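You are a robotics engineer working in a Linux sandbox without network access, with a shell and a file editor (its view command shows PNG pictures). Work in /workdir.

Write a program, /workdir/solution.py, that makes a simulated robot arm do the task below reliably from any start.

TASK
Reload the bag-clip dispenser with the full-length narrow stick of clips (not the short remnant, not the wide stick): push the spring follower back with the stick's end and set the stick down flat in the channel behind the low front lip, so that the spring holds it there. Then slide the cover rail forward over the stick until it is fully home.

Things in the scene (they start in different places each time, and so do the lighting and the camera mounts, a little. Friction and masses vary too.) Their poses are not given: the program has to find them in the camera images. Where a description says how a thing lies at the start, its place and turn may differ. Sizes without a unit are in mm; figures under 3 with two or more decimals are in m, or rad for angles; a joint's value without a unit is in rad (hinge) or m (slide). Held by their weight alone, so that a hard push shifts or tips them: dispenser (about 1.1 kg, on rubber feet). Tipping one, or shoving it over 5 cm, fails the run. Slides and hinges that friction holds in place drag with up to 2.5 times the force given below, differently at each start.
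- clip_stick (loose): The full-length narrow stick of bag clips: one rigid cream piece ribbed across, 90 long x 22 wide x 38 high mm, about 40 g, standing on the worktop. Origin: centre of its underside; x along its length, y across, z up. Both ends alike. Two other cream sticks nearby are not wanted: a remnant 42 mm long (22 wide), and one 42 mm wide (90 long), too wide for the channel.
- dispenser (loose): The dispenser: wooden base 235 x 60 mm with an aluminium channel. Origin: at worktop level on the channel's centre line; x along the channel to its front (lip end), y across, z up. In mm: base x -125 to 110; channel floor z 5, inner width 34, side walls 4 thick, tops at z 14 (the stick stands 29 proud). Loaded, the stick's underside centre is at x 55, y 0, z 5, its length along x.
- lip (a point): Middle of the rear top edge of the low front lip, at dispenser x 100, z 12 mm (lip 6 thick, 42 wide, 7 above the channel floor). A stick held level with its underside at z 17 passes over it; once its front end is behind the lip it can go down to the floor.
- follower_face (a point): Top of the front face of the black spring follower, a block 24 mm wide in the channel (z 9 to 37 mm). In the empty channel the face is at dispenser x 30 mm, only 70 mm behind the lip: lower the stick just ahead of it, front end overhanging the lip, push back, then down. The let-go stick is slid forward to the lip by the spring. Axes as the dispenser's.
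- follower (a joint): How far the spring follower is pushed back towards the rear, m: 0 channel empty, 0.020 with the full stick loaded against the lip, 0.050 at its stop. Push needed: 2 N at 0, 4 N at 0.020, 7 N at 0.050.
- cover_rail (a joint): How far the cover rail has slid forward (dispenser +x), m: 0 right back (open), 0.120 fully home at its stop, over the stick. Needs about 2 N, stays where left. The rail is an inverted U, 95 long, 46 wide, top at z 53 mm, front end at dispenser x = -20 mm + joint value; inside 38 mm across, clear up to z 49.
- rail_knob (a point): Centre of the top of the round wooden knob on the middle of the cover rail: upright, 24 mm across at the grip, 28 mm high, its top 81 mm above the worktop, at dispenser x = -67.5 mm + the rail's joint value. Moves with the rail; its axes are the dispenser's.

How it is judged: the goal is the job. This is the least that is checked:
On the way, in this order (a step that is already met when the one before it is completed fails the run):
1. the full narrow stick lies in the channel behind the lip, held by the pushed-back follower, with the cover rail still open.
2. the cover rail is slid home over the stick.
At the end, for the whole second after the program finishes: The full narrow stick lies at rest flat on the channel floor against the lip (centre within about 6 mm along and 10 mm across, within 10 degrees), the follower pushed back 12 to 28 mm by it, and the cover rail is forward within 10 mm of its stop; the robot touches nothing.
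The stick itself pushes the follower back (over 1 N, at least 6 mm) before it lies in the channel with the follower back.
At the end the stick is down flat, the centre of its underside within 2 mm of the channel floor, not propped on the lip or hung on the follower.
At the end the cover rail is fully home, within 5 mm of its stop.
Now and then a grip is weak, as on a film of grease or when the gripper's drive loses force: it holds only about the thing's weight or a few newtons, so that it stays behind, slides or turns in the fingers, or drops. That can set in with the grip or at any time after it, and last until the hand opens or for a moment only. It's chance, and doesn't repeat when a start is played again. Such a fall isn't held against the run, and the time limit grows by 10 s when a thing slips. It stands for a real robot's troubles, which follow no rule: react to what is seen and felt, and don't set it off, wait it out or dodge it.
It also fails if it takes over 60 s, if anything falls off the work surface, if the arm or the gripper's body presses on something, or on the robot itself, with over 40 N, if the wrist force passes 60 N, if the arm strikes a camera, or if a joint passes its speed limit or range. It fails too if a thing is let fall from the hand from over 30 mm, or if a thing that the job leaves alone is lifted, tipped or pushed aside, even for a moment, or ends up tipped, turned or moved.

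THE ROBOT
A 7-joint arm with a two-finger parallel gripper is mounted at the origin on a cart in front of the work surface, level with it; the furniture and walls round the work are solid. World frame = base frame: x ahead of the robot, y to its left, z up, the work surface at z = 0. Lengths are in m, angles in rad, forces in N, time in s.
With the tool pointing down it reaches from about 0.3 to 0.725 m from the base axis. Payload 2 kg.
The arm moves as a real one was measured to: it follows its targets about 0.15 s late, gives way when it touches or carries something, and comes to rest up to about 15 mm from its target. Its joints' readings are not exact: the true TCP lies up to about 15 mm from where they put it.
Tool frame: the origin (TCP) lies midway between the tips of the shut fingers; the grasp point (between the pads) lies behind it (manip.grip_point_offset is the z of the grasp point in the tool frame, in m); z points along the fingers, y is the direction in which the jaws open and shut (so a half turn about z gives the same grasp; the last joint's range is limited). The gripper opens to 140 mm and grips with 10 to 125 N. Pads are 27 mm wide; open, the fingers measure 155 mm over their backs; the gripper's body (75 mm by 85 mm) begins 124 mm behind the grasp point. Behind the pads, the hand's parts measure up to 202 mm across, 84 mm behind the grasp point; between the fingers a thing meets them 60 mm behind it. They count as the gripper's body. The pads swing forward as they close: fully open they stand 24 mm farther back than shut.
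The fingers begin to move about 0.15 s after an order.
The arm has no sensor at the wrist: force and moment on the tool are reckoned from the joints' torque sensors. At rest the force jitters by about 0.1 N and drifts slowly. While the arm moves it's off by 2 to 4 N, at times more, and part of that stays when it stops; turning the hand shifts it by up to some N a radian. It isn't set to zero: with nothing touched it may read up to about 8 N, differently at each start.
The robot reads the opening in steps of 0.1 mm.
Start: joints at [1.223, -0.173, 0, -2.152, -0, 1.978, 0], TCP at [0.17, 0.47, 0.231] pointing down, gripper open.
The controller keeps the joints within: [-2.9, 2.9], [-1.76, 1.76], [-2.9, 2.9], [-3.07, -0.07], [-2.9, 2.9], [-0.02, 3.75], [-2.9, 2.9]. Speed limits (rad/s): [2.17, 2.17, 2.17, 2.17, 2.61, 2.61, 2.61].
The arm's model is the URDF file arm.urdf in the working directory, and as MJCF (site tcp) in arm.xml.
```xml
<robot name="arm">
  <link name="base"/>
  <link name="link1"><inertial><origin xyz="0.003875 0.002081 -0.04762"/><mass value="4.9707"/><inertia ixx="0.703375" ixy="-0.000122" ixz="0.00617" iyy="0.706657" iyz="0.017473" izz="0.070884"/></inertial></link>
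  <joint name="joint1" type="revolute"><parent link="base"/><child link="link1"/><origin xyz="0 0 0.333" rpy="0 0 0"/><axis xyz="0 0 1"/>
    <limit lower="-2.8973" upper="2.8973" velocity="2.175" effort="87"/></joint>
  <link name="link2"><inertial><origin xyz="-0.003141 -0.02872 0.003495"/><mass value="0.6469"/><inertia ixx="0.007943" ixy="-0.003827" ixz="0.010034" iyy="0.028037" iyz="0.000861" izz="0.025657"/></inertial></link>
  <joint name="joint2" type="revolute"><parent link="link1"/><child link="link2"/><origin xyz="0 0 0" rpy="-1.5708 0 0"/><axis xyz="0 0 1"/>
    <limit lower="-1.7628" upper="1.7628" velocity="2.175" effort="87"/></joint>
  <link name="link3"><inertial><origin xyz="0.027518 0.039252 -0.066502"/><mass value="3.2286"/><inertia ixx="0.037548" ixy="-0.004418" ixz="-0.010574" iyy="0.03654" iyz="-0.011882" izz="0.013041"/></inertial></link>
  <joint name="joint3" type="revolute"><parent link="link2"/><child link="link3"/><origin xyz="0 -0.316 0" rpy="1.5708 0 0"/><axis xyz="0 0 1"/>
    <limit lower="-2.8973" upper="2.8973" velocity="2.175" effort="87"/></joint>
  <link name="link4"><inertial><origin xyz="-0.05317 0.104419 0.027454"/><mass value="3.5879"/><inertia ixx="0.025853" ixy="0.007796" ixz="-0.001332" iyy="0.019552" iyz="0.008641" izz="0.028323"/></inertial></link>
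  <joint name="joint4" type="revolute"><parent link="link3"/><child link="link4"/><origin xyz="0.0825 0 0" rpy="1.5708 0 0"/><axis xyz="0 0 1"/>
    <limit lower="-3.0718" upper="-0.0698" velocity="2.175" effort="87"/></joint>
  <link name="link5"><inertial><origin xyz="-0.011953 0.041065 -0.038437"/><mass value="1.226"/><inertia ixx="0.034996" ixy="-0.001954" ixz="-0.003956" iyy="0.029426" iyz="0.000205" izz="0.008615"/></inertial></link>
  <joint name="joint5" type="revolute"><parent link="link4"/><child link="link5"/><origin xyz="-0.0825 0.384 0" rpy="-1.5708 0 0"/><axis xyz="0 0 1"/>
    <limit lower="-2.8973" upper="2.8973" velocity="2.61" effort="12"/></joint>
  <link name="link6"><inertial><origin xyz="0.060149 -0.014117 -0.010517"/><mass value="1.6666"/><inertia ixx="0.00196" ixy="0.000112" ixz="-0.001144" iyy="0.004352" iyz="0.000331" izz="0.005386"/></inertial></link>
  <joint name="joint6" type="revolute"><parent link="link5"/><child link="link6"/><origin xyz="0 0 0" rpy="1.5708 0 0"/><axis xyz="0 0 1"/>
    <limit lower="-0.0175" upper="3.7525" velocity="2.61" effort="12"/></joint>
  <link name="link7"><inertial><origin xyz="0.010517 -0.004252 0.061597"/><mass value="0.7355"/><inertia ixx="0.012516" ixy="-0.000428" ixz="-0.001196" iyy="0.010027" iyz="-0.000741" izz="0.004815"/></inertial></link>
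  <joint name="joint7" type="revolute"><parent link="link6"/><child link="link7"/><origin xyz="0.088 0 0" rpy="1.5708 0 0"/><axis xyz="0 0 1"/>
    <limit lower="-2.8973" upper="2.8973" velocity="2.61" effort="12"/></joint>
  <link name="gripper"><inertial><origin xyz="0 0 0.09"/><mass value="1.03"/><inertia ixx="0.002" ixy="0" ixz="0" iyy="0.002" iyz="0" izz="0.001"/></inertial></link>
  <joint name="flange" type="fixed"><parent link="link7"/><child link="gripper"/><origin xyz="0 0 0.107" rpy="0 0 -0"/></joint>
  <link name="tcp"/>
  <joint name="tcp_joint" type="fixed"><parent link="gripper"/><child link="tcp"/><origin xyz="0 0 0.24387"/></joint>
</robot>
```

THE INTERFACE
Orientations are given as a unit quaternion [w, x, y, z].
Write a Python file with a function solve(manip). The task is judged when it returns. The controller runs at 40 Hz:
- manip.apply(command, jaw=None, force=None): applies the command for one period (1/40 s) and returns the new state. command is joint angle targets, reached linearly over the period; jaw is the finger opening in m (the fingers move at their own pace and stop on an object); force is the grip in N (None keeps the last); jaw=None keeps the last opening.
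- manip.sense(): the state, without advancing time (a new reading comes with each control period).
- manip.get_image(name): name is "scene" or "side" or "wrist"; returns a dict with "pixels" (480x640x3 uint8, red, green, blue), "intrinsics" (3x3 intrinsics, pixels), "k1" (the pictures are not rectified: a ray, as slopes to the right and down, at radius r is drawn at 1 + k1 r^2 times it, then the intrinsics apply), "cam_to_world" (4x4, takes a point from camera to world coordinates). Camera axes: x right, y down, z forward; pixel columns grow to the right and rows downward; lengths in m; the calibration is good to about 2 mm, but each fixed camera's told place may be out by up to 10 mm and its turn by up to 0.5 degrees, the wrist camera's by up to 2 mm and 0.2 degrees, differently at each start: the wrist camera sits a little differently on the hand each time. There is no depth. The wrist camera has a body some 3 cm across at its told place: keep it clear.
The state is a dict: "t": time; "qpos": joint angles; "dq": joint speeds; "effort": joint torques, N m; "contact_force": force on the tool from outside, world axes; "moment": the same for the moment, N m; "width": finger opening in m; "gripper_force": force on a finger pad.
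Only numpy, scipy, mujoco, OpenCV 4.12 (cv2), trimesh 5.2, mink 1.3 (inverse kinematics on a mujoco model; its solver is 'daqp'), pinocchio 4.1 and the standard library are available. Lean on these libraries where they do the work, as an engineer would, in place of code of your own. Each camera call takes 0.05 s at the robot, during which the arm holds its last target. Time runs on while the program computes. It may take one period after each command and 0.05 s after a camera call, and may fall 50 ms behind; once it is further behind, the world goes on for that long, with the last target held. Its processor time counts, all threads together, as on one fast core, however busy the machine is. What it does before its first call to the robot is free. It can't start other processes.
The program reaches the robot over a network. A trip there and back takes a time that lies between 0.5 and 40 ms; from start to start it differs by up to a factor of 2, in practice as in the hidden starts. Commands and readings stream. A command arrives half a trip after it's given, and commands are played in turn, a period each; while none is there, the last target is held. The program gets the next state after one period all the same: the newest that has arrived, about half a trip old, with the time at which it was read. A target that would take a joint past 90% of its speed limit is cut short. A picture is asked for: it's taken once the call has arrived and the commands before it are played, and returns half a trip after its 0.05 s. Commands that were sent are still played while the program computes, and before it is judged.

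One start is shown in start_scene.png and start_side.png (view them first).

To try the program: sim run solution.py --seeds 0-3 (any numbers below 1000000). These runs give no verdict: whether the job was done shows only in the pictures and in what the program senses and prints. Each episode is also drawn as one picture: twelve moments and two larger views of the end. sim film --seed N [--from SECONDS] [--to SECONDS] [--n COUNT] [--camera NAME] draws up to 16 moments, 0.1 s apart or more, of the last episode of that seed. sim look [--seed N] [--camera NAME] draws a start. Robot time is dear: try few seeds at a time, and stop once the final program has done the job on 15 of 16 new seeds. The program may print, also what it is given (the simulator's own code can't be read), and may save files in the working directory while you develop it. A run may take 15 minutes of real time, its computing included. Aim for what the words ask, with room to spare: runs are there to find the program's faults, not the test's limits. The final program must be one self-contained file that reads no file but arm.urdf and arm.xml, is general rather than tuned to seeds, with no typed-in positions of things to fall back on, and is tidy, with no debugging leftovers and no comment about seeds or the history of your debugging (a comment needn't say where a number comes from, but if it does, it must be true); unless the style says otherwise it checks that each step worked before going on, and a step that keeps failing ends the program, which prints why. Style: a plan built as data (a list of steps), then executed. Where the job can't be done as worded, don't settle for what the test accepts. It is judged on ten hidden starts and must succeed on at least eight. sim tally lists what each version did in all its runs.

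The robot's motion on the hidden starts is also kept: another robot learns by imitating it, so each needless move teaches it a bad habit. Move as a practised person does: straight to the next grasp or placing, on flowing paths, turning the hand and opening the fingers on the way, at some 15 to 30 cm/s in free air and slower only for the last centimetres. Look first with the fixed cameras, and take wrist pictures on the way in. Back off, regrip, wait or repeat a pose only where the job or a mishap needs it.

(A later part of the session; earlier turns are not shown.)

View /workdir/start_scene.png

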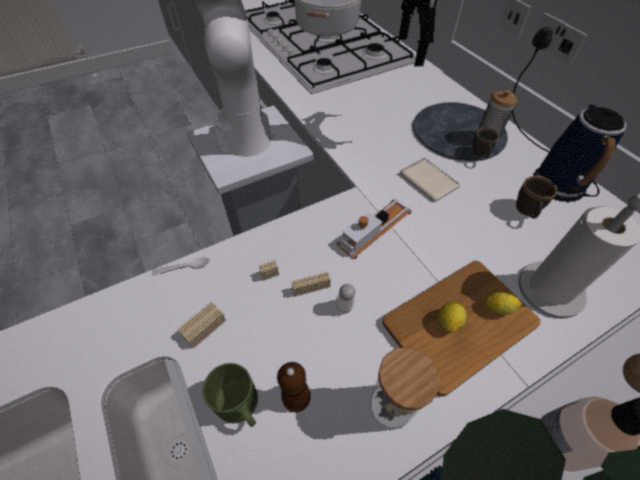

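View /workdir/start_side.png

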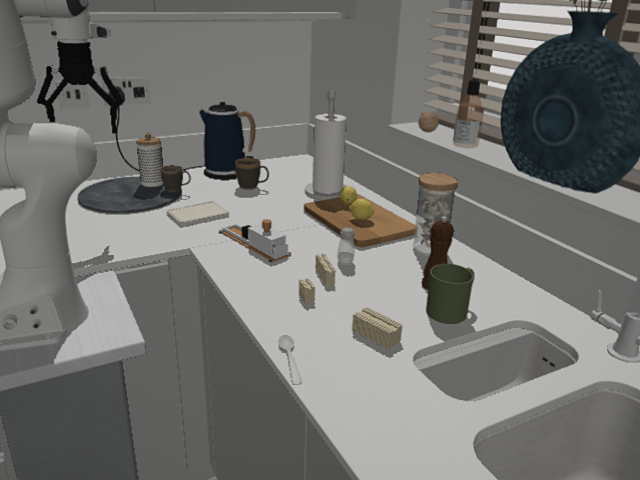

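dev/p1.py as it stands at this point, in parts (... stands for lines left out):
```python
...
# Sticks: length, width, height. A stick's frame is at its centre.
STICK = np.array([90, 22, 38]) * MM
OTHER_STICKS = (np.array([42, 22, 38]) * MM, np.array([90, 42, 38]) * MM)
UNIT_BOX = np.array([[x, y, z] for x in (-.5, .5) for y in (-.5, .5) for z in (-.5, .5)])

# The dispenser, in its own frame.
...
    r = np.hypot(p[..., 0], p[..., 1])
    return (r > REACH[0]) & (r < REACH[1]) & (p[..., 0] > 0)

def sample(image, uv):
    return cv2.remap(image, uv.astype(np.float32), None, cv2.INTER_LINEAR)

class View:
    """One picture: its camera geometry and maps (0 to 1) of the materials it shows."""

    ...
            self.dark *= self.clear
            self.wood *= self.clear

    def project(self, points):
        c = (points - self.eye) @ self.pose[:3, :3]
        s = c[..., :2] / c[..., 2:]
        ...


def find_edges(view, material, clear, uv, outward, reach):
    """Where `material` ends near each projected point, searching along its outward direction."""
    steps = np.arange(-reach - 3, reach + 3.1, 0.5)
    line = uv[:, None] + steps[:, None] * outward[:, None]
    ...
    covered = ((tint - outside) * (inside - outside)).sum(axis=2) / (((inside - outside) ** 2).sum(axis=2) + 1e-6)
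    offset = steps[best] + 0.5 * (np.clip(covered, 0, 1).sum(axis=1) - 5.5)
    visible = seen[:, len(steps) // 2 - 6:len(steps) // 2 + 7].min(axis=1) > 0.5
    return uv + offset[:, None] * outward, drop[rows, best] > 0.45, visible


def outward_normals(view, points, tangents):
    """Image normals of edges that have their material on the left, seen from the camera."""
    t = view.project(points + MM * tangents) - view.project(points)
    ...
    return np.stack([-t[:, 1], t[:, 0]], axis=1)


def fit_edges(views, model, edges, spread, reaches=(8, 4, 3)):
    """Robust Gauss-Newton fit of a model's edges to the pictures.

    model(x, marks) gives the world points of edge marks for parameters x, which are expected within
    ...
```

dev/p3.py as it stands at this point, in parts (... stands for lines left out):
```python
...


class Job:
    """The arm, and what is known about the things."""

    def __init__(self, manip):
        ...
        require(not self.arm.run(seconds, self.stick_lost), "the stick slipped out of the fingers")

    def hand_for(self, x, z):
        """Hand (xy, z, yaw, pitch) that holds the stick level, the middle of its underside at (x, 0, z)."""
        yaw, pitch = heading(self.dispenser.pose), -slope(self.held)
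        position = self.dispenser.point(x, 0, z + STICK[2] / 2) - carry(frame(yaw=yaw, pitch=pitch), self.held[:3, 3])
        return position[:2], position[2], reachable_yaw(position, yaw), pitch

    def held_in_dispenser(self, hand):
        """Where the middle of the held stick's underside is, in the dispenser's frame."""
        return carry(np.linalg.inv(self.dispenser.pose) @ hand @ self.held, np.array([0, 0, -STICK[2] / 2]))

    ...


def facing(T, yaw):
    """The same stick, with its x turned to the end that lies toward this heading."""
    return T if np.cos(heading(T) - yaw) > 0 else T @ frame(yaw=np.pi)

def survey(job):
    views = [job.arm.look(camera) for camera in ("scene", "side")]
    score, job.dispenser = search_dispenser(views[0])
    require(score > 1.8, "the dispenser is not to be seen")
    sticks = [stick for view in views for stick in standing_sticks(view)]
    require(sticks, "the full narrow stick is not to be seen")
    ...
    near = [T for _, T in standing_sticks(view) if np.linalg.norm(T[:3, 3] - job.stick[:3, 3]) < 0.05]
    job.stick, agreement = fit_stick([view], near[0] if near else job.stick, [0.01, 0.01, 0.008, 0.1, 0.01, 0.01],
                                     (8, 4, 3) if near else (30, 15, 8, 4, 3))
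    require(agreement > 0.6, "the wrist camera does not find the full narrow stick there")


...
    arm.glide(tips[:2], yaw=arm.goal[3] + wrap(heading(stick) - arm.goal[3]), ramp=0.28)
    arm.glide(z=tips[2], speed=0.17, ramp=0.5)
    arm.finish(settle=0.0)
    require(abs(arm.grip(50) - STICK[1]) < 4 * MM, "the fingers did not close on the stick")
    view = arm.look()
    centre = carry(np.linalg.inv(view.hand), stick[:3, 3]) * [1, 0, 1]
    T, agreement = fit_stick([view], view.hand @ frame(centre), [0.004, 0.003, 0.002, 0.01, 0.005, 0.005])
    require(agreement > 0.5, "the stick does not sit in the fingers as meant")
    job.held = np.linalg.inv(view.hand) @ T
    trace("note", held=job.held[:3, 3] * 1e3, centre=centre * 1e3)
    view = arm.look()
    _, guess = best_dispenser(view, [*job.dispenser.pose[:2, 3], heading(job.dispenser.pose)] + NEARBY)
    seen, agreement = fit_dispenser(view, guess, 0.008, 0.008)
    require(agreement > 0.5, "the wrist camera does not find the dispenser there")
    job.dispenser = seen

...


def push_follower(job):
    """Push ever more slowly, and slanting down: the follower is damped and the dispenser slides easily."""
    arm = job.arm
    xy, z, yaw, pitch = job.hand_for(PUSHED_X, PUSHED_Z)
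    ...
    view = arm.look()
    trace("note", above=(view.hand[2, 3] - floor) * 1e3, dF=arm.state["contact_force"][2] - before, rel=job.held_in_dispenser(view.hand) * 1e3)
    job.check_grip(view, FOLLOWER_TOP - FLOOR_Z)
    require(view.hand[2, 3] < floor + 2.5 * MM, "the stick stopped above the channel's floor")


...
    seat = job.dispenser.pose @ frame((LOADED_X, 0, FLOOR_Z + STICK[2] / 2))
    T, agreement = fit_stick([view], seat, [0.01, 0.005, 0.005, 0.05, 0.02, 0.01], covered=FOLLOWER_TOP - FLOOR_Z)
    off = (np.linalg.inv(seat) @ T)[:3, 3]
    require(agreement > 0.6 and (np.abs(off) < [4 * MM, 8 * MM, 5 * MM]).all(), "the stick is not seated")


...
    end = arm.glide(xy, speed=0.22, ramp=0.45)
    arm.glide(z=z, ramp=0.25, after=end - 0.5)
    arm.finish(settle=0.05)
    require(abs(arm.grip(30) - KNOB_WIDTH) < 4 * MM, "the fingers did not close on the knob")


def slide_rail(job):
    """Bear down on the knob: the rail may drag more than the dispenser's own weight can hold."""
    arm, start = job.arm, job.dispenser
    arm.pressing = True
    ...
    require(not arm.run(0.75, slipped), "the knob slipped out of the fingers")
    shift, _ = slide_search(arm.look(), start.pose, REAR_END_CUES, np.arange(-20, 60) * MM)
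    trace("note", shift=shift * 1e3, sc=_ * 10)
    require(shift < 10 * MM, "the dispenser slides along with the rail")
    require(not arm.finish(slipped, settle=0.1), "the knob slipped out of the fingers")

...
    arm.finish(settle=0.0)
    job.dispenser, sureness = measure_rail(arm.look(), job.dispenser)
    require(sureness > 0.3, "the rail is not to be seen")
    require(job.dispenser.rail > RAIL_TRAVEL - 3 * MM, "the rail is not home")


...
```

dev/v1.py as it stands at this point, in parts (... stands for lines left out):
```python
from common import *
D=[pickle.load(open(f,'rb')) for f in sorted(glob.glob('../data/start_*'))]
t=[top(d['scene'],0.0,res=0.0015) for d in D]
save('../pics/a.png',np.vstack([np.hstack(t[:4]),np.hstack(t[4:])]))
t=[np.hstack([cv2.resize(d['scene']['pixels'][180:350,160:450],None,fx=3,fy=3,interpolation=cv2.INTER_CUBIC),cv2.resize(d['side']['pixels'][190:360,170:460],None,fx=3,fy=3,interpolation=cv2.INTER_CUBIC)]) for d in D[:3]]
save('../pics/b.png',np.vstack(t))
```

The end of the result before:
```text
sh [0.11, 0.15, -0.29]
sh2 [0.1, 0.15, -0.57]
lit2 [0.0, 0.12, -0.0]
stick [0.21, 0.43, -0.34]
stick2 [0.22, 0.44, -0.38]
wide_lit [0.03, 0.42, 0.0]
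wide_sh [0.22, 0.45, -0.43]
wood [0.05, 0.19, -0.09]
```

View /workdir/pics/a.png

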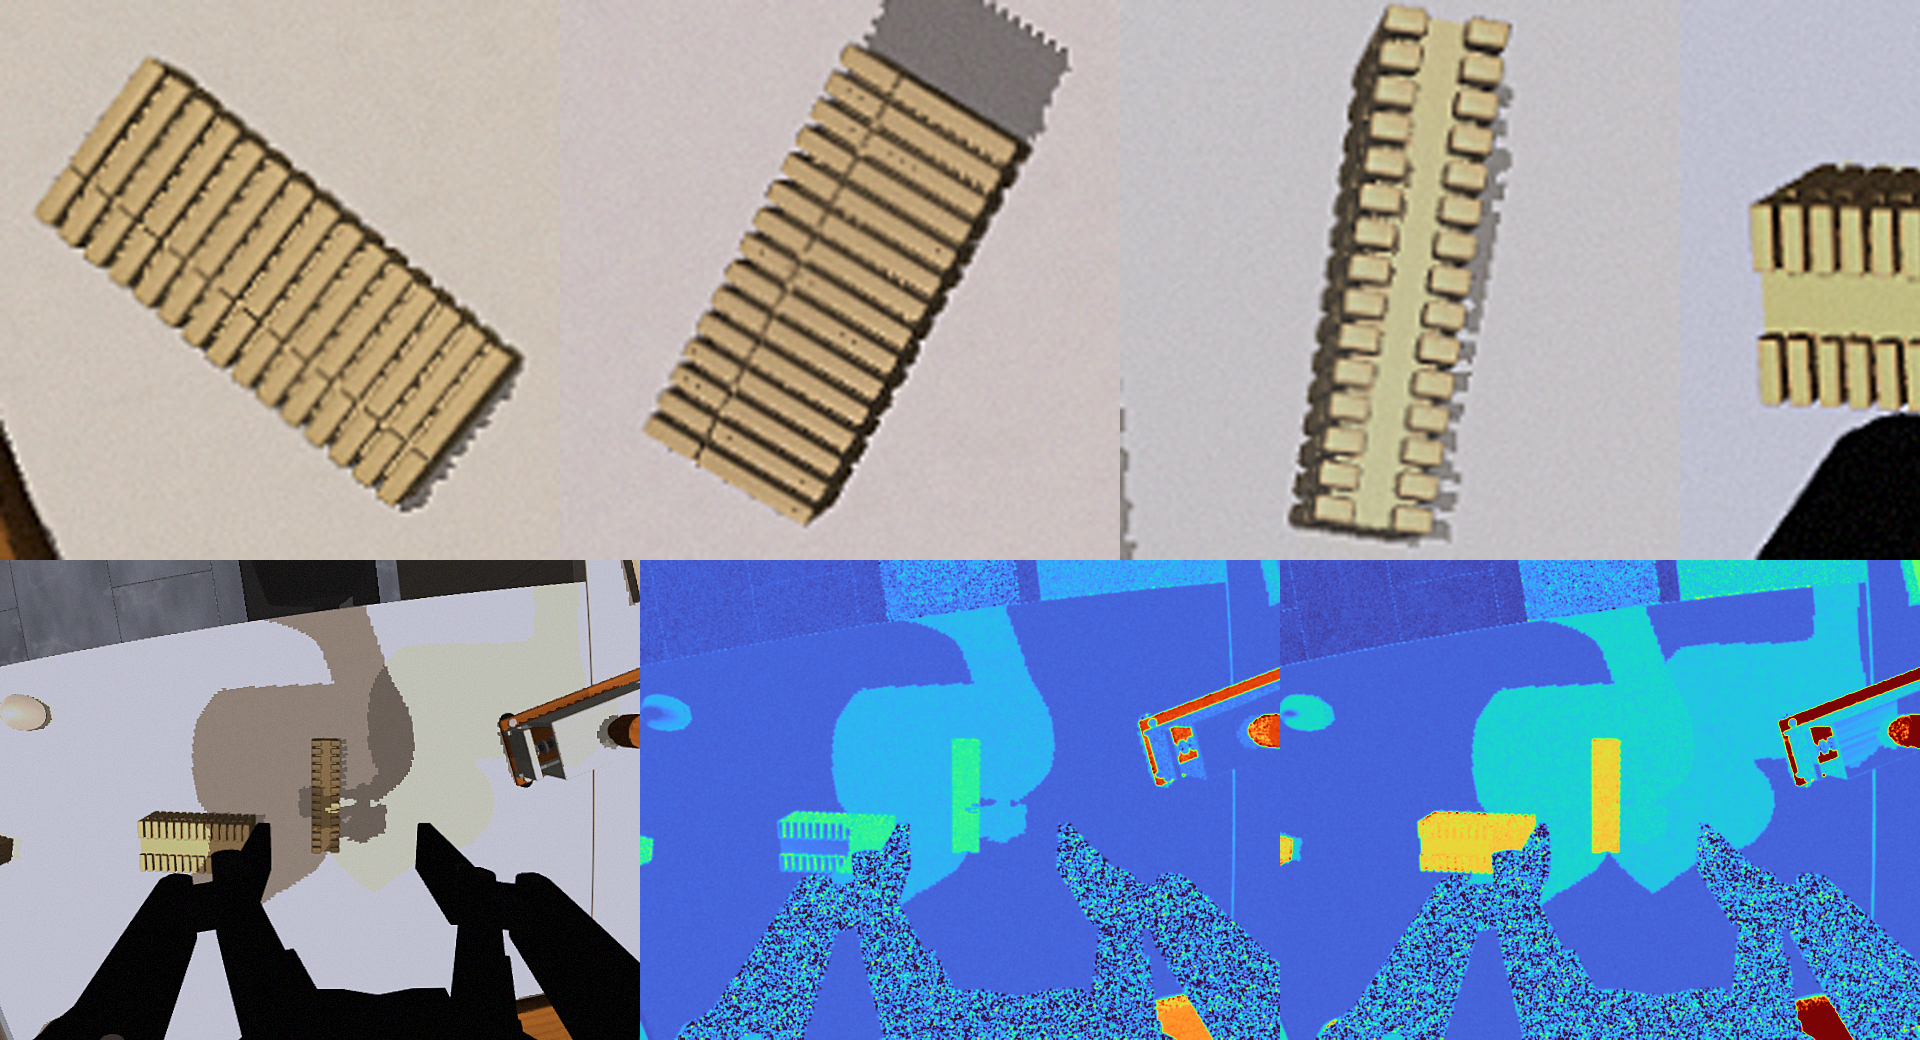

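```bash
cd /workdir/dev; python - <<'E'
s=open('p1.py').read()
a=s.index('class View:');b=s.index('    def project(')
s=s[:a]+'''def grown(mask, size):
    return cv2.dilate(mask.astype(np.uint8), np.ones((size, size), np.uint8))


def opened(mask, size):
    return cv2.morphologyEx(mask.astype(np.uint8), cv2.MORPH_OPEN, np.ones((size, size), np.uint8))


class View:
    """One picture: its camera's geometry, and maps of the materials it shows.

    Colours are taken relative to the worktop's, so that they hardly change with light or shade.
    `wood` and `dark` run from 0 to 1; `cream` is about 1 on a stick and more in warm light;
    `clear` is 0 where the fingers hide the scene. `hand` is the hand's pose for a wrist picture.
    """

    def __init__(self, shot, camera_to_hand=None):
        self.pixels = shot["pixels"]
        self.pose, K = np.array(shot["cam_to_world"]), np.array(shot["intrinsics"])
        self.eye, self.focal, self.centre, self.k1 = self.pose[:3, 3], K[0, 0], K[:2, 2], shot["k1"]
        rgb = self.pixels.astype(np.float32) + 6
        coarse = rgb[::8, ::8].reshape(-1, 3)
        brightness = coarse.min(axis=1)
        worktop = np.median(coarse[brightness >= np.percentile(brightness, 75)], axis=0)
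        r, g, b = (c - w for c, w in zip(cv2.split(cv2.GaussianBlur(cv2.log(rgb), (5, 5), 0.8)), np.log(worktop)))
        red, yellow = r - g, g - b
        self.hand, self.clear = None, np.ones_like(r)
        if camera_to_hand is not None:
            self.hand = self.pose @ camera_to_hand
            count, labels = cv2.connectedComponents(opened((r < -1.4) & (cv2.blur(red, (5, 5)) < 0.25), 5))
            is_finger = np.isin(np.arange(count), labels[-1]) & (np.arange(count) > 0)
            self.clear -= grown(is_finger[labels], 3)
        self.light = r
        self.tint = cv2.transform(rgb, np.array([[1, -1, 0], [0, 1, -1]]) / worktop)
        self.wood = ramp(red, 0.08, 0.32) * ramp(r, -2.2, -1.8) * self.clear
        self.dark = ramp(r, -0.6, -1.0) * (1 - self.wood) * self.clear
        self.cream = (np.maximum(yellow, 0) / 0.25 * ramp(red - 0.35 * yellow, 0.15, 0.09) * self.clear
                      * ((red > -0.09) & (yellow < 0.7) & (r > -1.9)))

'''+s[b:]
s=s.replace('def sample(image, uv):','# ---------------------------------------------------------------- pictures\n\ndef sample(image, uv):')
s=s.replace('''    """Where `material` ends near each projected point, searching along its outward direction."""''','''    """Where `material` ends near each pixel, along its outward direction; whether it does; whether in sight."""''')
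s=s.replace('drop[rows, best] > 0.45','drop[rows, best] > 0.4')
a=s.index('def outward_normals');b=s.index('def fit_edges');s=s[:a]+s[b:]
s=s.replace("def fit_edges(views, model, edges, spread, reaches=(8, 4, 3)):","def fit_edges(view, model, edges, spread, reaches):")
a=s.index('    """Robust Gauss')
s=s[:a]+'''    """Fit a model's edges to the picture, searching `reaches` pixels round them in turn.

    model(x, marks) gives the world points of edge marks for parameters x, which are expected within
    `spread` of zero. edges(x) gives the material's map, the map of what is unobstructed, the marks
    that face the camera, and marks a little farther along each edge (the material is on its left).
    Returns x and the share of the marks in sight that agree with it.
    """
    spread = np.asarray(spread, float)
    x = np.zeros(len(spread))
    for reach in reaches:
        material, clear, marks, onward = edges(x)
        uv = view.project(model(x, marks))
        tangent = view.project(model(x, onward)) - uv
        outward = tangent[:, ::-1] * [-1, 1] / (np.linalg.norm(tangent, axis=1, keepdims=True) + 1e-9)
        uv, found, in_sight = find_edges(view, material, clear, uv, outward, reach)

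        def errors(x):
            return ((view.project(model(x, marks)) - uv) * outward).sum(axis=1)[found]

        e, step = errors(x), np.zeros(len(x))
        J = np.stack([errors(x + d) - e for d in np.diag(0.01 * spread)], axis=1) / 0.01
        for outlier in reach / np.arange(1, 5):
            weighted = J.T * 0.5 / (1 + ((e + J @ step) / outlier) ** 2)
            step = -np.linalg.solve(weighted @ J + np.eye(len(x)), weighted @ e + x / spread)
        x = x + step * spread
    trace("fit", view=view, uv=uv[found], e=errors(x))
    return x, (np.abs(errors(x)) < 1.5).sum() / max((in_sight | found).sum(), 20)


'''
open('p1.py','w').write(s)

s=open('p2.py').read()
a=s.index('ANGLES =');b=s.index('def fit_stick')
s=s[:a]+'''ANGLES = np.linspace(0, 2 * np.pi, 24, endpoint=False)
COMPASS = np.stack([np.cos(ANGLES), np.sin(ANGLES)])
HEADINGS = Rotation.from_euler("z", np.arange(0, 180, 4)[:, None], degrees=True)

# Postures: the turns that a stick may have, and the height of its centre.
UPRIGHT_TURNS, LYING_TURNS = HEADINGS.as_matrix(), (HEADINGS * Rotation.from_euler("x", np.pi / 2)).as_matrix()
STANDING = [(UPRIGHT_TURNS, STICK[2] / 2)]
FALLEN = [(turns, half + support) for turns, half in ((UPRIGHT_TURNS, STICK[2] / 2), (LYING_TURNS, STICK[1] / 2))
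          for support in (0.0, 14 * MM, 53 * MM)]


def cream_patches(view):
    """Outlines of the stick-sized cream patches within reach, cut at several levels of creaminess."""
    for level in (0.4, 0.8, 1.2):
        for contour in cv2.findContours(opened(view.cream > level, 3), cv2.RETR_LIST, cv2.CHAIN_APPROX_SIMPLE)[0]:
            area = cv2.contourArea(contour)
            if area > 60:
                place = view.on_plane(contour[:, 0].mean(axis=0), STICK[2] / 2)
                if in_reach(place) and 6e-4 < area * view.pixel_size(place) ** 2 < 9e-3:
                    yield contour[:, 0].astype(float)


def match_box(view, outline, size, postures=STANDING):
    """Misfit and pose of the box that best matches an outline's extent in every direction."""
    extent, matches = (outline @ COMPASS).max(axis=0), []
    for turns, height in postures:
        place = view.on_plane((outline.min(axis=0) + outline.max(axis=0)) / 2, height)
        pixel = view.pixel_size(place)
        corners = np.einsum("nij,kj->nki", turns, UNIT_BOX * (size - 2 * ROUNDING))
        excess = extent - (view.project(place + corners) @ COMPASS).max(axis=1)
        shift = excess @ COMPASS.T * 2 / len(ANGLES)
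        excess = (excess - shift @ COMPASS + 1) * pixel - ROUNDING
        misfit = np.hypot(excess.std(axis=1), 0.5 * excess.mean(axis=1))
        best = misfit.argmin()
        T = frame(view.on_plane(view.project(place) + shift[best], height))
        T[:3, :3] = turns[best]
        matches.append((misfit[best], T))
    return min(matches, key=lambda match: match[0])


def stick_guesses(view, postures, size=STICK):
    """Rough poses of the patches that could be such a stick, the best match first, one for each place."""
    matches = sorted((match_box(view, outline, size, postures) for outline in cream_patches(view)),
                     key=lambda match: match[0])
    guesses = []
    for misfit, T in matches:
        if misfit < 5 * MM and all(apart(T, other) > 20 * MM for other in guesses):
            guesses.append(T)
    return guesses


'''+s[b:]
s=s.replace("def fit_stick(views, guess","def fit_stick(view, guess").replace("def edges(view, x):","def edges(x):")
s=s.replace('''    x, sd, agreement = fit_edges(views, lambda x, marks: carry(pose(x), marks), edges, spread, reaches)
    trace("stick", x=x, sd=sd, agree=agreement, views=views)
    return pose(x), agreement
''','''    x, agreement = fit_edges(view, lambda x, marks: carry(pose(x), marks), edges, spread, reaches)
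    trace("stick", x=x, agree=agreement)
    return pose(x), agreement


def top_side_out(view, T):
    """A lying stick's pose with its z toward its top, which a seam along the upper face shows."""
    def seam_depth(sign):
        lines = grid(range(-42, 43), (np.sign(T[2, 1]) * STICK[1] / 2 / MM,), 0)[None] + [0, 0, 1] * (
            sign * (SEAM_Z + np.arange(-4, 4.1, 0.5) * MM))[:, None, None]
        light = sample(view.light, view.project(carry(T, lines))).mean(axis=1)
        return (np.minimum(light[:-8], light[8:]) - light[4:-4]).max()

    trace("note", seam=[seam_depth(1) * 100, seam_depth(-1) * 100])
    return T if seam_depth(1) > seam_depth(-1) else T @ frame(pitch=np.pi)


def free_spot(view, shun):
    """The middle of the roomiest patch of bare worktop at a handy reach, well away from the point `shun`."""
    cell = 4 * MM
    ground = np.stack(np.meshgrid(np.arange(0, REACH[1], cell), np.arange(-0.5, 0.5, cell), 0.0), -1)[:, :, 0]
    light = cv2.medianBlur(sample(view.light + 10, view.project(ground)), 3) - 10
    bare = (light > -0.4) & (np.abs(light - cv2.medianBlur(light, 5)) < 0.03)
    bare &= cv2.morphologyEx(light, cv2.MORPH_GRADIENT, np.ones((3, 3), np.uint8)) < 0.06
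    room = cv2.distanceTransform(np.pad(bare, 1).astype(np.uint8), cv2.DIST_L2, 5)[1:-1, 1:-1]
    handy = np.abs(np.linalg.norm(ground, axis=-1) - 0.52) < 0.07
    handy &= np.linalg.norm(ground[..., :2] - shun[:2], axis=-1) > 0.17
    trace("room", room=room * handy * cell, bare=bare)
    return ground.reshape(-1, 3)[(room * handy).argmax(), :2]
''')
s=s.replace('''def grid(xs, ys, z):
    return np.array([[x, y, z] for x in xs for y in ys]) * MM


''','')
s=s.replace("wood -= cv2.morphologyEx(wood, cv2.MORPH_OPEN, np.ones((17, 17), np.uint8))","wood -= opened(wood, 17)")
s=s.replace("clear = view.clear * (1 - cv2.dilate((cv2.blur(view.cream, (5, 5)) > 0.7).astype(np.uint8), np.ones((3, 3), np.uint8)))","clear = view.clear * (1 - grown(opened(view.cream > 0.9, 5), 5))")
s=s.replace('''    x, sd, agreement = fit_edges([view], model, edges, spread, reaches)
    trace("disp", x=x, sd=sd, agree=agreement, views=[view], state=state(x))''','''    x, agreement = fit_edges(view, model, edges, spread, reaches)
    trace("disp", x=x, agree=agreement, state=state(x))''')
s=s.replace("0.8, 0.0, 1.5","0.8, 1.0, 1.5")
s=s.replace('''        view = View(self.manip.get_image(camera), on_wrist=camera == "wrist")''','''        view = View(self.manip.get_image(camera), self.camera_to_hand if camera == "wrist" else None)''').replace('''        if camera == "wrist":
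            view.hand = view.pose @ self.camera_to_hand
''','')
s=s.replace('''    def let_go(self, opening):
        width = self.state["width"]
        self.jaw = opening
        self.run(1.0, lambda: self.state["width"] > min(width + 6 * MM, opening - MM))
''','''    def relax(self):
        """Let any push that the hand has built up die away."""
        self.applied_load += self.trim[:3]
        self.trim[:3], self.load = 0.0, np.zeros(3)

    def feel(self):
        """The upward force on the hand, averaged over the last few readings."""
        return np.mean(self.forces)

    def touch_down(self, lowest, speed=0.035):
        """Go down until something stops the hand, or to `lowest`; then rest there without pressing."""
        free, self.pressing = self.feel(), True
        self.glide(z=min(lowest, self.goal[2]), speed=speed, ramp=0.25)
        self.finish(lambda: self.feel() > free + 4.5 or self.hand()[2, 3] > self.now[2] + 5 * MM + 0.2 * speed)
        self.halt(0.12)
        self.run(self.glide(z=max(self.hand()[2, 3] - 2 * MM, self.goal[2]), ramp=0.12))
        self.pressing = False

    def lift_off(self, opening, z):
        """Open the fingers and start upward as they part; returns when the rise will end."""
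        self.jaw = opening
        self.run(0.05)
        self.relax()
        end = self.glide(z=z, speed=0.17, ramp=0.35)
        self.run(0.35)
        self.pressing = False
        return end - 0.35
''')
s=s.replace('''    def halt(self):''','''    def halt(self, seconds=0.3):''').replace("np.linspace(0, np.pi, 12)[1:]","np.linspace(0, np.pi, round(seconds / PERIOD))[1:]")
s=s.replace('''        trace("tick"''','''        self.forces.append(self.state["contact_force"][2])
        trace("tick"''').replace('''        self.jaw = self.force = None
''','''        self.jaw = self.force = None
        self.forces = deque([self.state["contact_force"][2]], maxlen=4)
''')
open('p2.py','w').write(s)

s=open('p1.py').read()
s=s.replace("def wrap(",'''def apart(A, B):
    return np.linalg.norm(A[:2, 3] - B[:2, 3])


def grid(xs, ys, z):
    """Points from coordinates in mm."""
    return np.array([[x, y, z] for x in xs for y in ys]) * MM


def wrap(''')
s=s.replace("UNIT_BOX =","ROUNDING, GROOVE_WIDTH, GROOVE_DEPTH, SEAM_Z = 3 * MM, 8 * MM, 2.5 * MM, 9 * MM\nUNIT_BOX =")
open('p1.py','w').write(s)

s=open('tail.py').read()
a=s.index("    else:\n        M,e");b=s.index("def solve")
s=s[:a]+'''    elif kind=='fit': REC['fits'].append(([j for j,s in enumerate(REC['shots']) if s[1]['pixels'] is k['view'].pixels][0],kind,k['uv'],k['e']))
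    elif kind in('stick','disp'):
        s=k.get('state')
        print('      %s#%d %.2f'%(kind,REC['fits'][-1][0],k['agree']),f(k['x']*1e3),*([f(s.pose[:3,3]*1e3),'rail %.1f'%(s.rail*1e3)] if s else []))
'''+s[b:]
open('tail.py','w').write(s)
E
cat > p3.py <<'E'
# ---------------------------------------------------------------- what is known about the job

OPENING, WIDE_OPENING = 48 * MM, 118 * MM            # to take the stick across, and by its ends
GRIP_HEIGHT = 19 * MM                                # fingertips above the stick's underside
PAD_RETREAT = 8.5 * MM                               # fingertips behind the TCP when open to the stick's length
HOVER_Z, TRAVEL_Z, KNOB_GRIP_Z = 110 * MM, 128 * MM, 59 * MM

# The middle of the stick's underside on its way in, in the dispenser's frame.
ENTRY_X, ENTRY_Z = FOLLOWER_X + STICK[0] / 2 + 7 * MM, 25 * MM
PUSHED_X, PUSHED_Z = LIP_X - STICK[0] / 2 - 4 * MM, 17 * MM
LOADED_X = LIP_X - STICK[0] / 2


class Job:
    """The arm, and what is known about the things."""

    def __init__(self, manip):
        self.arm = Arm(manip)
        self.overview = None            # the scene camera's first picture
        self.dispenser = None
        self.dispenser_seen = False     # by the wrist camera
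        self.stick = None               # its pose where it rests
        self.stick_seen = False         # by the wrist camera, since it last moved
        self.held = None                # its pose in the hand, as the wrist camera sees it
        self.other_sticks = []
        self.disturbed = False          # the stick has been handled, so it may lie any way
        self.loaded = False
        self.bearing_down = 13.0        # N, on the knob

    def toppled(self):
        return self.stick[2, 2] < 0.9

    def stick_in_dispenser(self):
        return np.linalg.inv(self.dispenser.pose) @ self.stick

    def in_channel(self):
        T = self.stick_in_dispenser()
        return not self.toppled() and abs(T[0, 0]) > 0.97 and abs(T[1, 3]) < 12 * MM and 45 * MM < T[0, 3] < 125 * MM

    def behind_lip(self):
        return self.in_channel() and self.stick_in_dispenser()[0, 3] < LOADED_X + 6 * MM

    def is_other_stick(self, T):
        return any(apart(T, other) < 30 * MM for other in self.other_sticks)

    def run_holding(self, seconds, size=STICK[1], thing="stick"):
        lost = self.arm.run(seconds, lambda: self.arm.state["width"] < size - 7 * MM)
        require(not lost, f"the {thing} slipped out of the fingers")

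    def reach_down(self):
        """Finish the strokes, unless the fingers come down on something."""
        free = self.arm.feel()
        require(not self.arm.finish(lambda: self.arm.feel() > free + 12, settle=0.0), "the fingers met something")

    def hand_for(self, x, z):
        """Hand (xy, z, yaw, pitch) that holds the stick level, the middle of its underside at (x, 0, z)."""
        yaw, pitch = heading(self.dispenser.pose), -slope(self.held)
        position = self.dispenser.point(x, 0, z + STICK[2] / 2) - carry(frame(yaw=yaw, pitch=pitch), self.held[:3, 3])
        return position[:2], position[2], reachable_yaw(position, yaw), pitch

    def held_in_dispenser(self, view):
        """Where the middle of the held stick's underside is, in the dispenser's frame."""
        place = carry(np.linalg.inv(self.dispenser.pose) @ view.hand @ self.held, np.array([0, 0, -STICK[2] / 2]))
        trace("note", rel=place * 1e3)
        return place

    def check_grip(self, view, allowed, covered=0.0):
        """See whether the stick has slid in the fingers, and go on from there if by less than `allowed`."""
        expected = view.hand @ self.held
        T, agreement = fit_stick(view, expected, [0.01, 0.001, 0.005, 0.005, 0.06, 0.005], (24, 12, 6, 3), covered)
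        moved = np.linalg.inv(expected) @ T
        shift = moved[:3, 3] * [1, 0, 1]
        require(agreement > 0.5 and abs(slope(moved)) < 0.08, "the stick turned in the fingers")
        if abs(shift[0]) > 2 * MM or abs(shift[2]) > 3.2 * MM:
            self.held = self.held @ frame(shift)
            require(np.linalg.norm(shift) < allowed and -11 * MM < self.held[2, 3] < 8 * MM,
                    "the stick slid in the fingers")

    def sight_dispenser(self, view):
        if self.dispenser_seen:
            seen, agreement = fit_dispenser(view, self.dispenser, 0.005, reaches=(20, 12, 8, 4, 3))
        else:
            _, guess = best_dispenser(view, [*self.dispenser.pose[:2, 3], heading(self.dispenser.pose)] + NEARBY)
            seen, agreement = fit_dispenser(view, guess, 0.008, 0.008)
        require(agreement > 0.45, "the wrist camera does not find the dispenser")
        self.dispenser, self.dispenser_seen = seen, True

    def knob_grip(self, rail):
        """Hand (xy, z) at the knob. The held stick showed how far the camera puts things off centre."""
        position = self.dispenser.point(KNOB_X + rail, -self.held[1, 3], KNOB_GRIP_Z)
        return position[:2], position[2]


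def bearing(xy):
    return np.arctan2(xy[1], xy[0])


def reachable_yaw(xy, yaw):
    """This heading as the hand's yaw within the last joint's range at this place."""
    return bearing(xy) + wrap(yaw - bearing(xy))


def nearest_line(yaw, near):
    """Of the two headings along the line `yaw`, the one nearer to `near`."""
    return near + wrap(2 * (yaw - near)) / 2


def grasp_yaw(job):
    """Across a standing stick, the way round that needs the least turning; along a toppled one."""
    xy, dispenser = job.stick[:2, 3], job.dispenser.pose
    if job.toppled():
        return nearest_line(heading(job.stick) + np.pi / 2, (bearing(xy) + job.arm.goal[3]) / 2)
    loading = reachable_yaw(dispenser[:2, 3], heading(dispenser))
    options = [reachable_yaw(xy, heading(job.stick) + turn) for turn in (0, np.pi)]
    return min((yaw for yaw in options if abs(yaw - bearing(xy)) < 2.6),
               key=lambda yaw: abs(yaw - job.arm.goal[3]) + abs(yaw - loading))


def facing(T, yaw):
    """The same stick, with its x turned to the end that lies toward this heading."""
    return T if np.cos(heading(T) - yaw) > 0 else T @ frame(yaw=np.pi)


# ---------------------------------------------------------------- the steps

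def survey(job):
    """Find the dispenser, and the stick whose silhouette agrees best in both fixed cameras."""
    views = [job.arm.look(camera) for camera in ("scene", "side")]
    job.overview = job.overview or views[0]
    score, job.dispenser = search_dispenser(views[0])
    require(score > 1.6, "the dispenser is not to be seen")
    guesses = [[T for T in stick_guesses(view, STANDING) if not job.is_other_stick(T)] for view in views]
    rated = [(*fit_stick(view, T, [0.005, 0.005, 1e-4, 0.1, 1e-3, 1e-3], (4, 3)), index)
             for index, view in enumerate(views) for T in guesses[index]]
    require(rated, "no full-length stick is to be seen")

    def support(candidate):
        T, agreement, index = candidate
        return agreement + 0.9 * max((a for U, a, i in rated if i != index and apart(T, U) < 40 * MM), default=0.5)

    job.stick = max(rated, key=support)[0]
    trace("survey", rated=[(support(c), c[1], c[2], c[0][:2, 3]) for c in rated], score=score)
    job.arm.remember = views


def reach_stick(job):
    """Go over the stick and measure it with the wrist camera."""
    arm = job.arm
    arm.jaw = WIDE_OPENING if job.toppled() else OPENING
    z = HOVER_Z + max(job.stick[2, 3] - 40 * MM, 0)
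    arm.run(arm.glide(job.stick[:2, 3], z, grasp_yaw(job), 0.0, ramp=0.5) - 0.15)
    view = arm.look()
    near = [T for T in stick_guesses(view, FALLEN if job.disturbed else STANDING) if apart(T, job.stick) < 45 * MM]
    tilt = 0.1 if job.disturbed else 0.01
    spread = [0.01, 0.01, 0.008, 0.1, tilt, tilt]
    T, agreement = fit_stick(view, near[0], spread, (8, 4, 3)) if near else (None, 0.0)
    if agreement < 0.8:
        T, agreement = max((T, agreement), fit_stick(view, job.stick, spread, (36, 18, 8, 4, 3)), key=lambda f: f[1])
    if agreement < 0.7 and not job.disturbed:
        job.other_sticks.append(job.stick)
    require(agreement >= (0.55 if job.disturbed else 0.7), "the wrist camera does not find the full narrow stick there")
    job.stick, job.stick_seen = T, True
    if job.disturbed:
        rest_stick(job, view)


def rest_stick(job, view):
    """Sharpen the pose of a stick that has been let go, from what it must be resting on."""
    if job.toppled():
        job.stick = top_side_out(view, job.stick)
        return
    if np.linalg.norm(job.stick[:2, 3] - job.dispenser.point(ENTRY_X, 0, 0)[:2]) < 70 * MM:
        job.sight_dispenser(view)
    T = facing(job.stick_in_dispenser(), 0.0)
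    x, y, z = T[:3, 3]
    if job.in_channel() and x < LIP_X and z < 38 * MM:
        rise = 0.0 if job.behind_lip() else np.arcsin(LIP_HEIGHT / (LIP_X + STICK[0] / 2 - x))
        guess = job.dispenser.pose @ frame((x, y, FLOOR_Z + STICK[2] / 2 + STICK[0] / 2 * rise), heading(T), -rise)
        covered = FOLLOWER_TOP - FLOOR_Z if x < ENTRY_X else 0.0
        job.stick, _ = fit_stick(view, guess, [0.005, 0.005, 0.001, 0.05, 0.01, 0.01], covered=covered)
    elif job.stick[2, 3] < STICK[2] / 2 + 6 * MM:
        job.stick = frame(job.stick[:3, 3], heading(job.stick))


def grasp_stick(job):
    arm = job.arm
    stick = facing(job.stick, arm.goal[3])
    tips = carry(stick, np.array([0, 0, GRIP_HEIGHT - STICK[2] / 2]))
    arm.jaw, job.disturbed, job.stick_seen = OPENING, True, False
    arm.glide(tips[:2], None, nearest_line(heading(stick), arm.goal[3]), slope(stick), ramp=0.28)
    arm.glide(z=tips[2], speed=0.17, ramp=0.5)
    job.reach_down()
    require(abs(arm.grip(50) - STICK[1]) < 4 * MM, "the fingers did not close on the stick")
    view = arm.look()
    centre = carry(np.linalg.inv(view.hand), stick[:3, 3]) * [1, 0, 1]
    covered = FOLLOWER_TOP - FLOOR_Z if job.in_channel() and job.stick_in_dispenser()[0, 3] < ENTRY_X else 0.0
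    T, agreement = fit_stick(view, view.hand @ frame(centre), [0.004, 0.003, 0.002, 0.01, 0.005, 0.005],
                             covered=covered)
    require(agreement > 0.5, "the stick does not sit in the fingers as meant")
    job.held = np.linalg.inv(view.hand) @ T
    trace("note", held=job.held[:3, 3] * 1e3, centre=centre * 1e3)


def carry_stick(job):
    arm = job.arm
    arm.glide(z=TRAVEL_Z, speed=0.25)
    xy, _, yaw, pitch = job.hand_for(ENTRY_X, ENTRY_Z)
    job.run_holding(arm.glide(xy, None, yaw, pitch, ramp=0.55, after=0.35) - 0.15)
    view = arm.look()
    job.dispenser.follower = 0.0
    job.sight_dispenser(view)
    job.check_grip(view, allowed=15 * MM)


def enter_channel(job):
    """Bring the stick level just ahead of the follower, its front end over the lip."""
    arm = job.arm
    xy, z, yaw, pitch = job.hand_for(ENTRY_X, ENTRY_Z)
    arm.glide(xy, None, yaw, pitch, ramp=0.3)
    job.run_holding(arm.glide(z=z, speed=0.17, ramp=0.5))
    view = arm.look()
    job.dispenser.follower = 0.0
    job.sight_dispenser(view)
    job.held_in_dispenser(view)
    job.check_grip(view, allowed=10 * MM)


def push_follower(job):
    """Push ever more slowly, and slanting down: the follower is damped and the dispenser slides easily."""
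    arm = job.arm
    xy, z, yaw, pitch = job.hand_for(PUSHED_X, PUSHED_Z)
    arm.glide(arm.goal[:2] + 0.45 * (xy - arm.goal[:2]), ramp=0.4)
    end = arm.glide(xy, z, yaw, pitch, speed=0.016, ramp=0.4)
    job.run_holding(0.3)
    arm.load = -3.0 * job.dispenser.pose[:3, 0]
    job.run_holding(end - 0.3)
    job.dispenser.follower = FOLLOWER_X + STICK[0] / 2 - PUSHED_X
    for _ in range(4):
        view = arm.look()
        job.sight_dispenser(view)
        job.check_grip(view, allowed=6 * MM, covered=FOLLOWER_TOP - PUSHED_Z)
        if job.held_in_dispenser(view)[0] < LOADED_X - 1.5 * MM:
            return
        xy, z, _, _ = job.hand_for(PUSHED_X - MM, PUSHED_Z)
        job.run_holding(arm.glide(xy, z, speed=0.008, ramp=0.25) + 0.1)
    raise StepFailed("the follower does not go back far enough")


def set_down(job):
    """Aim below the floor, so that the arm's give presses the stick flat."""
    arm = job.arm
    xy, floor, _, _ = job.hand_for(PUSHED_X, FLOOR_Z)
    arm.pressing = True
    arm.glide(xy, ramp=0.2)
    job.run_holding(arm.glide(z=floor - 8 * MM, speed=0.035, ramp=0.3) + 0.05)
    view = arm.look()
    job.check_grip(view, allowed=0.0, covered=FOLLOWER_TOP - FLOOR_Z)
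    require(job.held_in_dispenser(view)[2] < FLOOR_Z + 2.5 * MM, "the stick stopped above the channel's floor")


def release_stick(job):
    """Let the spring take the stick to the lip, and see on the way up that it has."""
    arm = job.arm
    arm.run(arm.lift_off(OPENING, job.knob_grip(0)[1] + 7 * MM) - 0.1)
    view = arm.look()
    job.dispenser.follower = FOLLOWER_X + STICK[0] / 2 - LOADED_X
    job.sight_dispenser(view)
    seat = job.dispenser.pose @ frame((LOADED_X, 0, FLOOR_Z + STICK[2] / 2))
    job.stick, agreement = fit_stick(view, seat, [0.01, 0.005, 0.005, 0.05, 0.02, 0.01], covered=FOLLOWER_TOP - FLOOR_Z)
    off = np.abs(carry(np.linalg.inv(seat), job.stick[:3, 3]))
    require(agreement > 0.6 and (off < [4 * MM, 8 * MM, 5 * MM]).all(), "the stick is not seated")
    job.loaded = True


def grip_knob(job):
    """The open fingers pass either side of the knob."""
    arm = job.arm
    xy, z = job.knob_grip(job.dispenser.rail)
    end = arm.glide(xy, speed=0.22, ramp=0.45)
    arm.glide(z=z, speed=0.12, ramp=0.25, after=end - 0.5)
    job.reach_down()
    require(abs(arm.grip(30) - KNOB_WIDTH) < 4 * MM, "the fingers did not close on the knob")


def slide_rail(job):
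    """Bear down on the knob: the rail may drag more than the dispenser's own weight can hold."""
    arm, start = job.arm, job.dispenser
    arm.pressing = True
    arm.load = 3.0 * start.pose[:3, 0] - [0, 0, job.bearing_down]
    arm.glide(job.knob_grip(RAIL_TRAVEL + 2 * MM)[0], speed=0.09, ramp=0.5, after=0.1)
    if start.rail < 50 * MM:
        job.run_holding(0.65, KNOB_WIDTH, "knob")
        shift, score = slide_search(arm.look(), start.pose, REAR_END_CUES, np.arange(-20, 60) * MM)
        trace("note", shift=shift * 1e3, sc=score * 10)
        if shift > 10 * MM and score > 0.3:
            job.bearing_down += 5.0
            raise StepFailed("the dispenser slides along with the rail")
    job.run_holding(arm.time_left + 0.1, KNOB_WIDTH, "knob")


def leave_knob(job):
    """Let go and draw back to where the wrist camera sees both the knob and the base's rear end."""
    arm = job.arm
    arm.relax()
    arm.run(0.1)
    arm.lift_off(OPENING, TRAVEL_Z)
    arm.glide(arm.goal[:2] - 20 * MM * job.dispenser.pose[:2, 0], ramp=0.25)
    arm.finish(settle=0.0)
    seen, sureness = measure_rail(arm.look(), job.dispenser)
    require(sureness > 0.3, "the wrist camera does not find the rail")
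    job.dispenser = seen


def confirm_home(job):
    require(job.dispenser.rail > RAIL_TRAVEL - 1.5 * MM, "the rail is not home")


# ---------------------------------------------------------------- steps for mishaps

def put_down(job):
    """Lower whatever is still in the fingers onto what is under it, and lift the hand clear."""
    arm = job.arm
    width = arm.state["width"]
    holding = arm.jaw == 0.0 and width > 15 * MM
    if holding:
        lowest = job.dispenser.pose[2, 3] + (GRIP_HEIGHT if width < OPENING else 0.0)
        if arm.goal[2] > HOVER_Z and width < OPENING:
            arm.glide(job.hand_for(ENTRY_X, ENTRY_Z)[0], ramp=0.3)
            arm.run(arm.glide(z=80 * MM, speed=0.15, ramp=0.3))
        arm.touch_down(lowest)
    end = arm.lift_off(min(width + 26 * MM, 0.14) if holding else arm.jaw, TRAVEL_Z)
    arm.run(max(end - 0.4, 0.0))
    arm.jaw, job.stick_seen = 80 * MM, False
    arm.glide(pitch=0.0, ramp=0.3)
    arm.finish()


def find_stick_again(job):
    """Try each camera in turn; then step aside, in case the hand hides the stick, and try once more."""
    arm = job.arm
    for attempt in range(2):
        for camera in ("wrist", "scene", "side"):
            view = arm.look(camera)
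            for guess in stick_guesses(view, FALLEN):
                if not job.is_other_stick(guess):
                    T, agreement = fit_stick(view, guess, [0.005, 0.005, 0.005, 0.1, 0.1, 0.1], (6, 4, 3))
                    if agreement > 0.6:
                        job.stick = T
                        return
        if attempt == 0:
            arm.glide(arm.goal[:2] * 0.45 / np.linalg.norm(arm.goal[:2]), 0.22)
            arm.finish()
    raise StepFailed("the stick is not to be seen")


def take_by_ends(job, height):
    """Close on the ends of a toppled stick, the fingertips `height` above its centre along the hand's z."""
    arm = job.arm
    yaw, pitch = nearest_line(heading(job.stick) + np.pi / 2, arm.goal[3]), arm.goal[4]
    tcp = job.stick[:3, 3] + (height - PAD_RETREAT) * frame(yaw=yaw, pitch=pitch)[:3, 2]
    arm.jaw, job.stick_seen = WIDE_OPENING, False
    arm.glide(tcp[:2], yaw=yaw, ramp=0.4)
    arm.glide(z=tcp[2], speed=0.15, ramp=0.5)
    job.reach_down()
    require(abs(arm.grip(30) - STICK[0]) < 6 * MM, "the fingers did not close on the stick's ends")


def move_to_free_spot(job):
    """Lay a toppled stick in the open, pointing at the robot, so that the hand can lean to both its sides."""
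    arm = job.arm
    spot = free_spot(job.overview, job.dispenser.point(KNOB_X, 0, 0))
    take_by_ends(job, -2 * MM)
    yaw = nearest_line(bearing(spot) + np.pi / 2, np.clip(arm.goal[3], bearing(spot) - 2, bearing(spot) + 2))
    arm.glide(z=HOVER_Z, speed=0.25)
    end = arm.glide(spot, yaw=yaw, ramp=0.5, after=0.35)
    arm.glide(z=18 * MM, speed=0.2, after=end - 0.3)
    job.run_holding(arm.time_left, STICK[0])
    arm.touch_down(-8 * MM)
    arm.lift_off(WIDE_OPENING, HOVER_Z)
    job.stick = frame((*spot, STICK[1] / 2), yaw + np.pi / 2, roll=np.pi / 2)


def stand_up(job):
    """Take the stick with the hand leaning 45 degrees toward its top, and lean as far the other way."""
    arm = job.arm
    yaw = nearest_line(heading(job.stick) + np.pi / 2, arm.goal[3])
    lean = np.pi / 4 * np.sign(job.stick[:2, 2] @ [np.cos(yaw), np.sin(yaw)])
    ready = job.stick[:3, 3] + 40 * MM * frame(yaw=yaw, pitch=lean)[:3, 2]
    arm.glide(ready[:2], ready[2], yaw, lean, speed=0.15)
    arm.finish(settle=0.1)
    job.stick, agreement = fit_stick(arm.look(), job.stick, [0.008, 0.008, 0.008, 0.03, 0.03, 0.03], (30, 15, 8, 4, 3))
    require(agreement > 0.5, "the wrist camera does not find the stick from the side")
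    take_by_ends(job, 4 * MM)
    start = arm.goal
    arm.glide(z=start[2] + 32 * MM, speed=0.15, ramp=0.3)
    job.run_holding(arm.glide(pitch=-lean, after=0.3), STICK[0])
    arm.touch_down(start[2] - 8 * MM)
    arm.lift_off(WIDE_OPENING, HOVER_Z)
    job.stick = frame((*start[:2], STICK[2] / 2), heading(job.stick))
    arm.run(arm.glide(pitch=0.0) - 0.6)


def press_flat(job):
    """Press a stick that is already behind the lip down with the shut fingers, and feel its height."""
    arm = job.arm
    top = job.dispenser.point(0, 0, FLOOR_Z + STICK[2])[2]
    arm.jaw, arm.force = 6 * MM, 30
    arm.glide(job.stick[:2, 3], ramp=0.3)
    arm.run(arm.glide(z=top + 14 * MM, speed=0.15))
    arm.pressing = True
    arm.glide(z=top - 11 * MM, speed=0.035, ramp=0.25)
    arm.finish()
    trace("note", above=(arm.hand()[2, 3] - top) * 1e3)
    require(arm.hand()[2, 3] < top + 2.5 * MM, "the stick does not go down flat")
    arm.run(arm.glide(z=top + 6 * MM, ramp=0.15))
    release_stick(job)


# ---------------------------------------------------------------- the plan

@dataclass(frozen=True)
class Step:
    action: Callable
    needed: Callable = lambda job: True
    on_failure: str = "recover stick"


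def unloaded(job):
    return not job.loaded


PLAN = [
    Step(survey, on_failure="survey again"),
    Step(reach_stick, on_failure="survey again"),
    Step(grasp_stick, unloaded),
    Step(carry_stick, lambda job: unloaded(job) and not job.in_channel()),
    Step(enter_channel, unloaded),
    Step(push_follower, unloaded),
    Step(set_down, unloaded),
    Step(release_stick, unloaded),
    Step(grip_knob, on_failure="regrip knob"),
    Step(slide_rail, on_failure="regrip knob"),
    Step(leave_knob, on_failure="regrip knob"),
    Step(confirm_home, on_failure="slide on"),
]


def plan_from(action):
    return PLAN[[step.action for step in PLAN].index(action):]


# What takes the place of the rest of the plan when a step fails.
REMEDIES = {
    "survey again": PLAN,
    "recover stick": [
        Step(put_down),
        Step(find_stick_again),
        Step(reach_stick),
        Step(move_to_free_spot, Job.toppled),
        Step(reach_stick, lambda job: not job.stick_seen),
        Step(stand_up, Job.toppled),
        Step(reach_stick, lambda job: not job.stick_seen),
        Step(press_flat, Job.behind_lip),
        *plan_from(grasp_stick),
    ],
    "regrip knob": [Step(leave_knob, on_failure="regrip knob"), *plan_from(grip_knob)],
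    "slide on": plan_from(grip_knob),
}
MOST_TRIES = 3


def solve(manip):
    job, steps, failures = Job(manip), deque(PLAN), Counter()
    while steps:
        step = steps.popleft()
        if not step.needed(job):
            continue
        name = step.action.__name__
        trace("step", name=name)
        try:
            step.action(job)
        except StepFailed as complaint:
            job.arm.halt()
            failures[name] += 1
            if failures[name] == MOST_TRIES:
                print(f"Giving up: {name} failed {MOST_TRIES} times, last because {complaint}.")
                return
            print(f"{name} failed: {complaint}. Next: {step.on_failure}.")
            steps = deque(REMEDIES[step.on_failure])
    print("The stick is loaded and the rail is home.")
E
sed -i 's/^FLOOR_Z, LIP_X, FOLLOWER_X, FOLLOWER_TOP = .*/FLOOR_Z, LIP_X, LIP_HEIGHT = 5 * MM, 100 * MM, 7 * MM\nFOLLOWER_X, FOLLOWER_TOP = 30 * MM, 37 * MM/' p1.py
cd ..; sim run dev/grab.py --seeds 20-49 > /dev/null; cd dev
cat > v10.py <<'E'
from common import *
import os,time,types
S=types.ModuleType('S');import sys;sys.modules['S']=S;exec(''.join(open(f).read() for f in('p1.py','p2.py','p3.py')),S.__dict__)
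LAST={};S.trace=lambda k,**a:LAST.update({k:a})
os.chdir('/workdir');ims=[]
class M:
    def __init__(s,d): s.d=d
    def sense(s): return s.d['state']
    def get_image(s,n): return s.d[n]
for k,f in enumerate(sorted(glob.glob('data/start_*'))):
    d=pickle.load(open(f,'rb'));j=S.Job(M(d));t=time.process_time()
    try: S.survey(j)
    except S.StepFailed as e: print(k,e);continue
    t=time.process_time()-t
    r=sorted(LAST['survey']['rated'],key=lambda r:-r[0]);riv=[x for x in r if np.linalg.norm(x[3]-r[0][3])>0.04]
    spot=S.free_spot(j.overview,j.dispenser.point(S.KNOB_X,0,0))
    print(k,'%d ms disp %.1f'%(t*1e3,LAST['survey']['score']),'best %.2f'%r[0][0],[(x[2],round(float(x[1]),2)) for x in r if np.linalg.norm(x[3]-r[0][3])<0.04],'rival',[(x[2],round(float(x[1]),2),round(float(x[0]),2)) for x in riv[:2]],'room %.3f'%LAST['room']['room'].max())
    v=j.overview;im=v.pixels.copy();P=lambda p:np.round(v.project(p)).astype(np.int32)
    cv2.circle(im,tuple(P(j.stick[:3,3])),3,(255,0,0),-1);cv2.polylines(im,[P(S.carry(j.dispenser.pose,np.array([[110,30,5],[110,-30,5],[-125,-30,5],[-125,30,5],[110,30,5],[55,0,5]])*1e-3))],False,(0,255,0));cv2.circle(im,tuple(P(np.r_[spot,0])),3,(0,0,255),-1)
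    im=im[150:350,160:460].copy();cv2.putText(im,str(k),(2,14),0,.5,(255,255,0));ims.append(im)
ims+=[0*im]*(-len(ims)%7);save('pics/a.png',np.vstack([np.hstack(ims[i:i+7]) for i in range(0,len(ims),7)]))
E
OMP_NUM_THREADS=1 python v10.py
```

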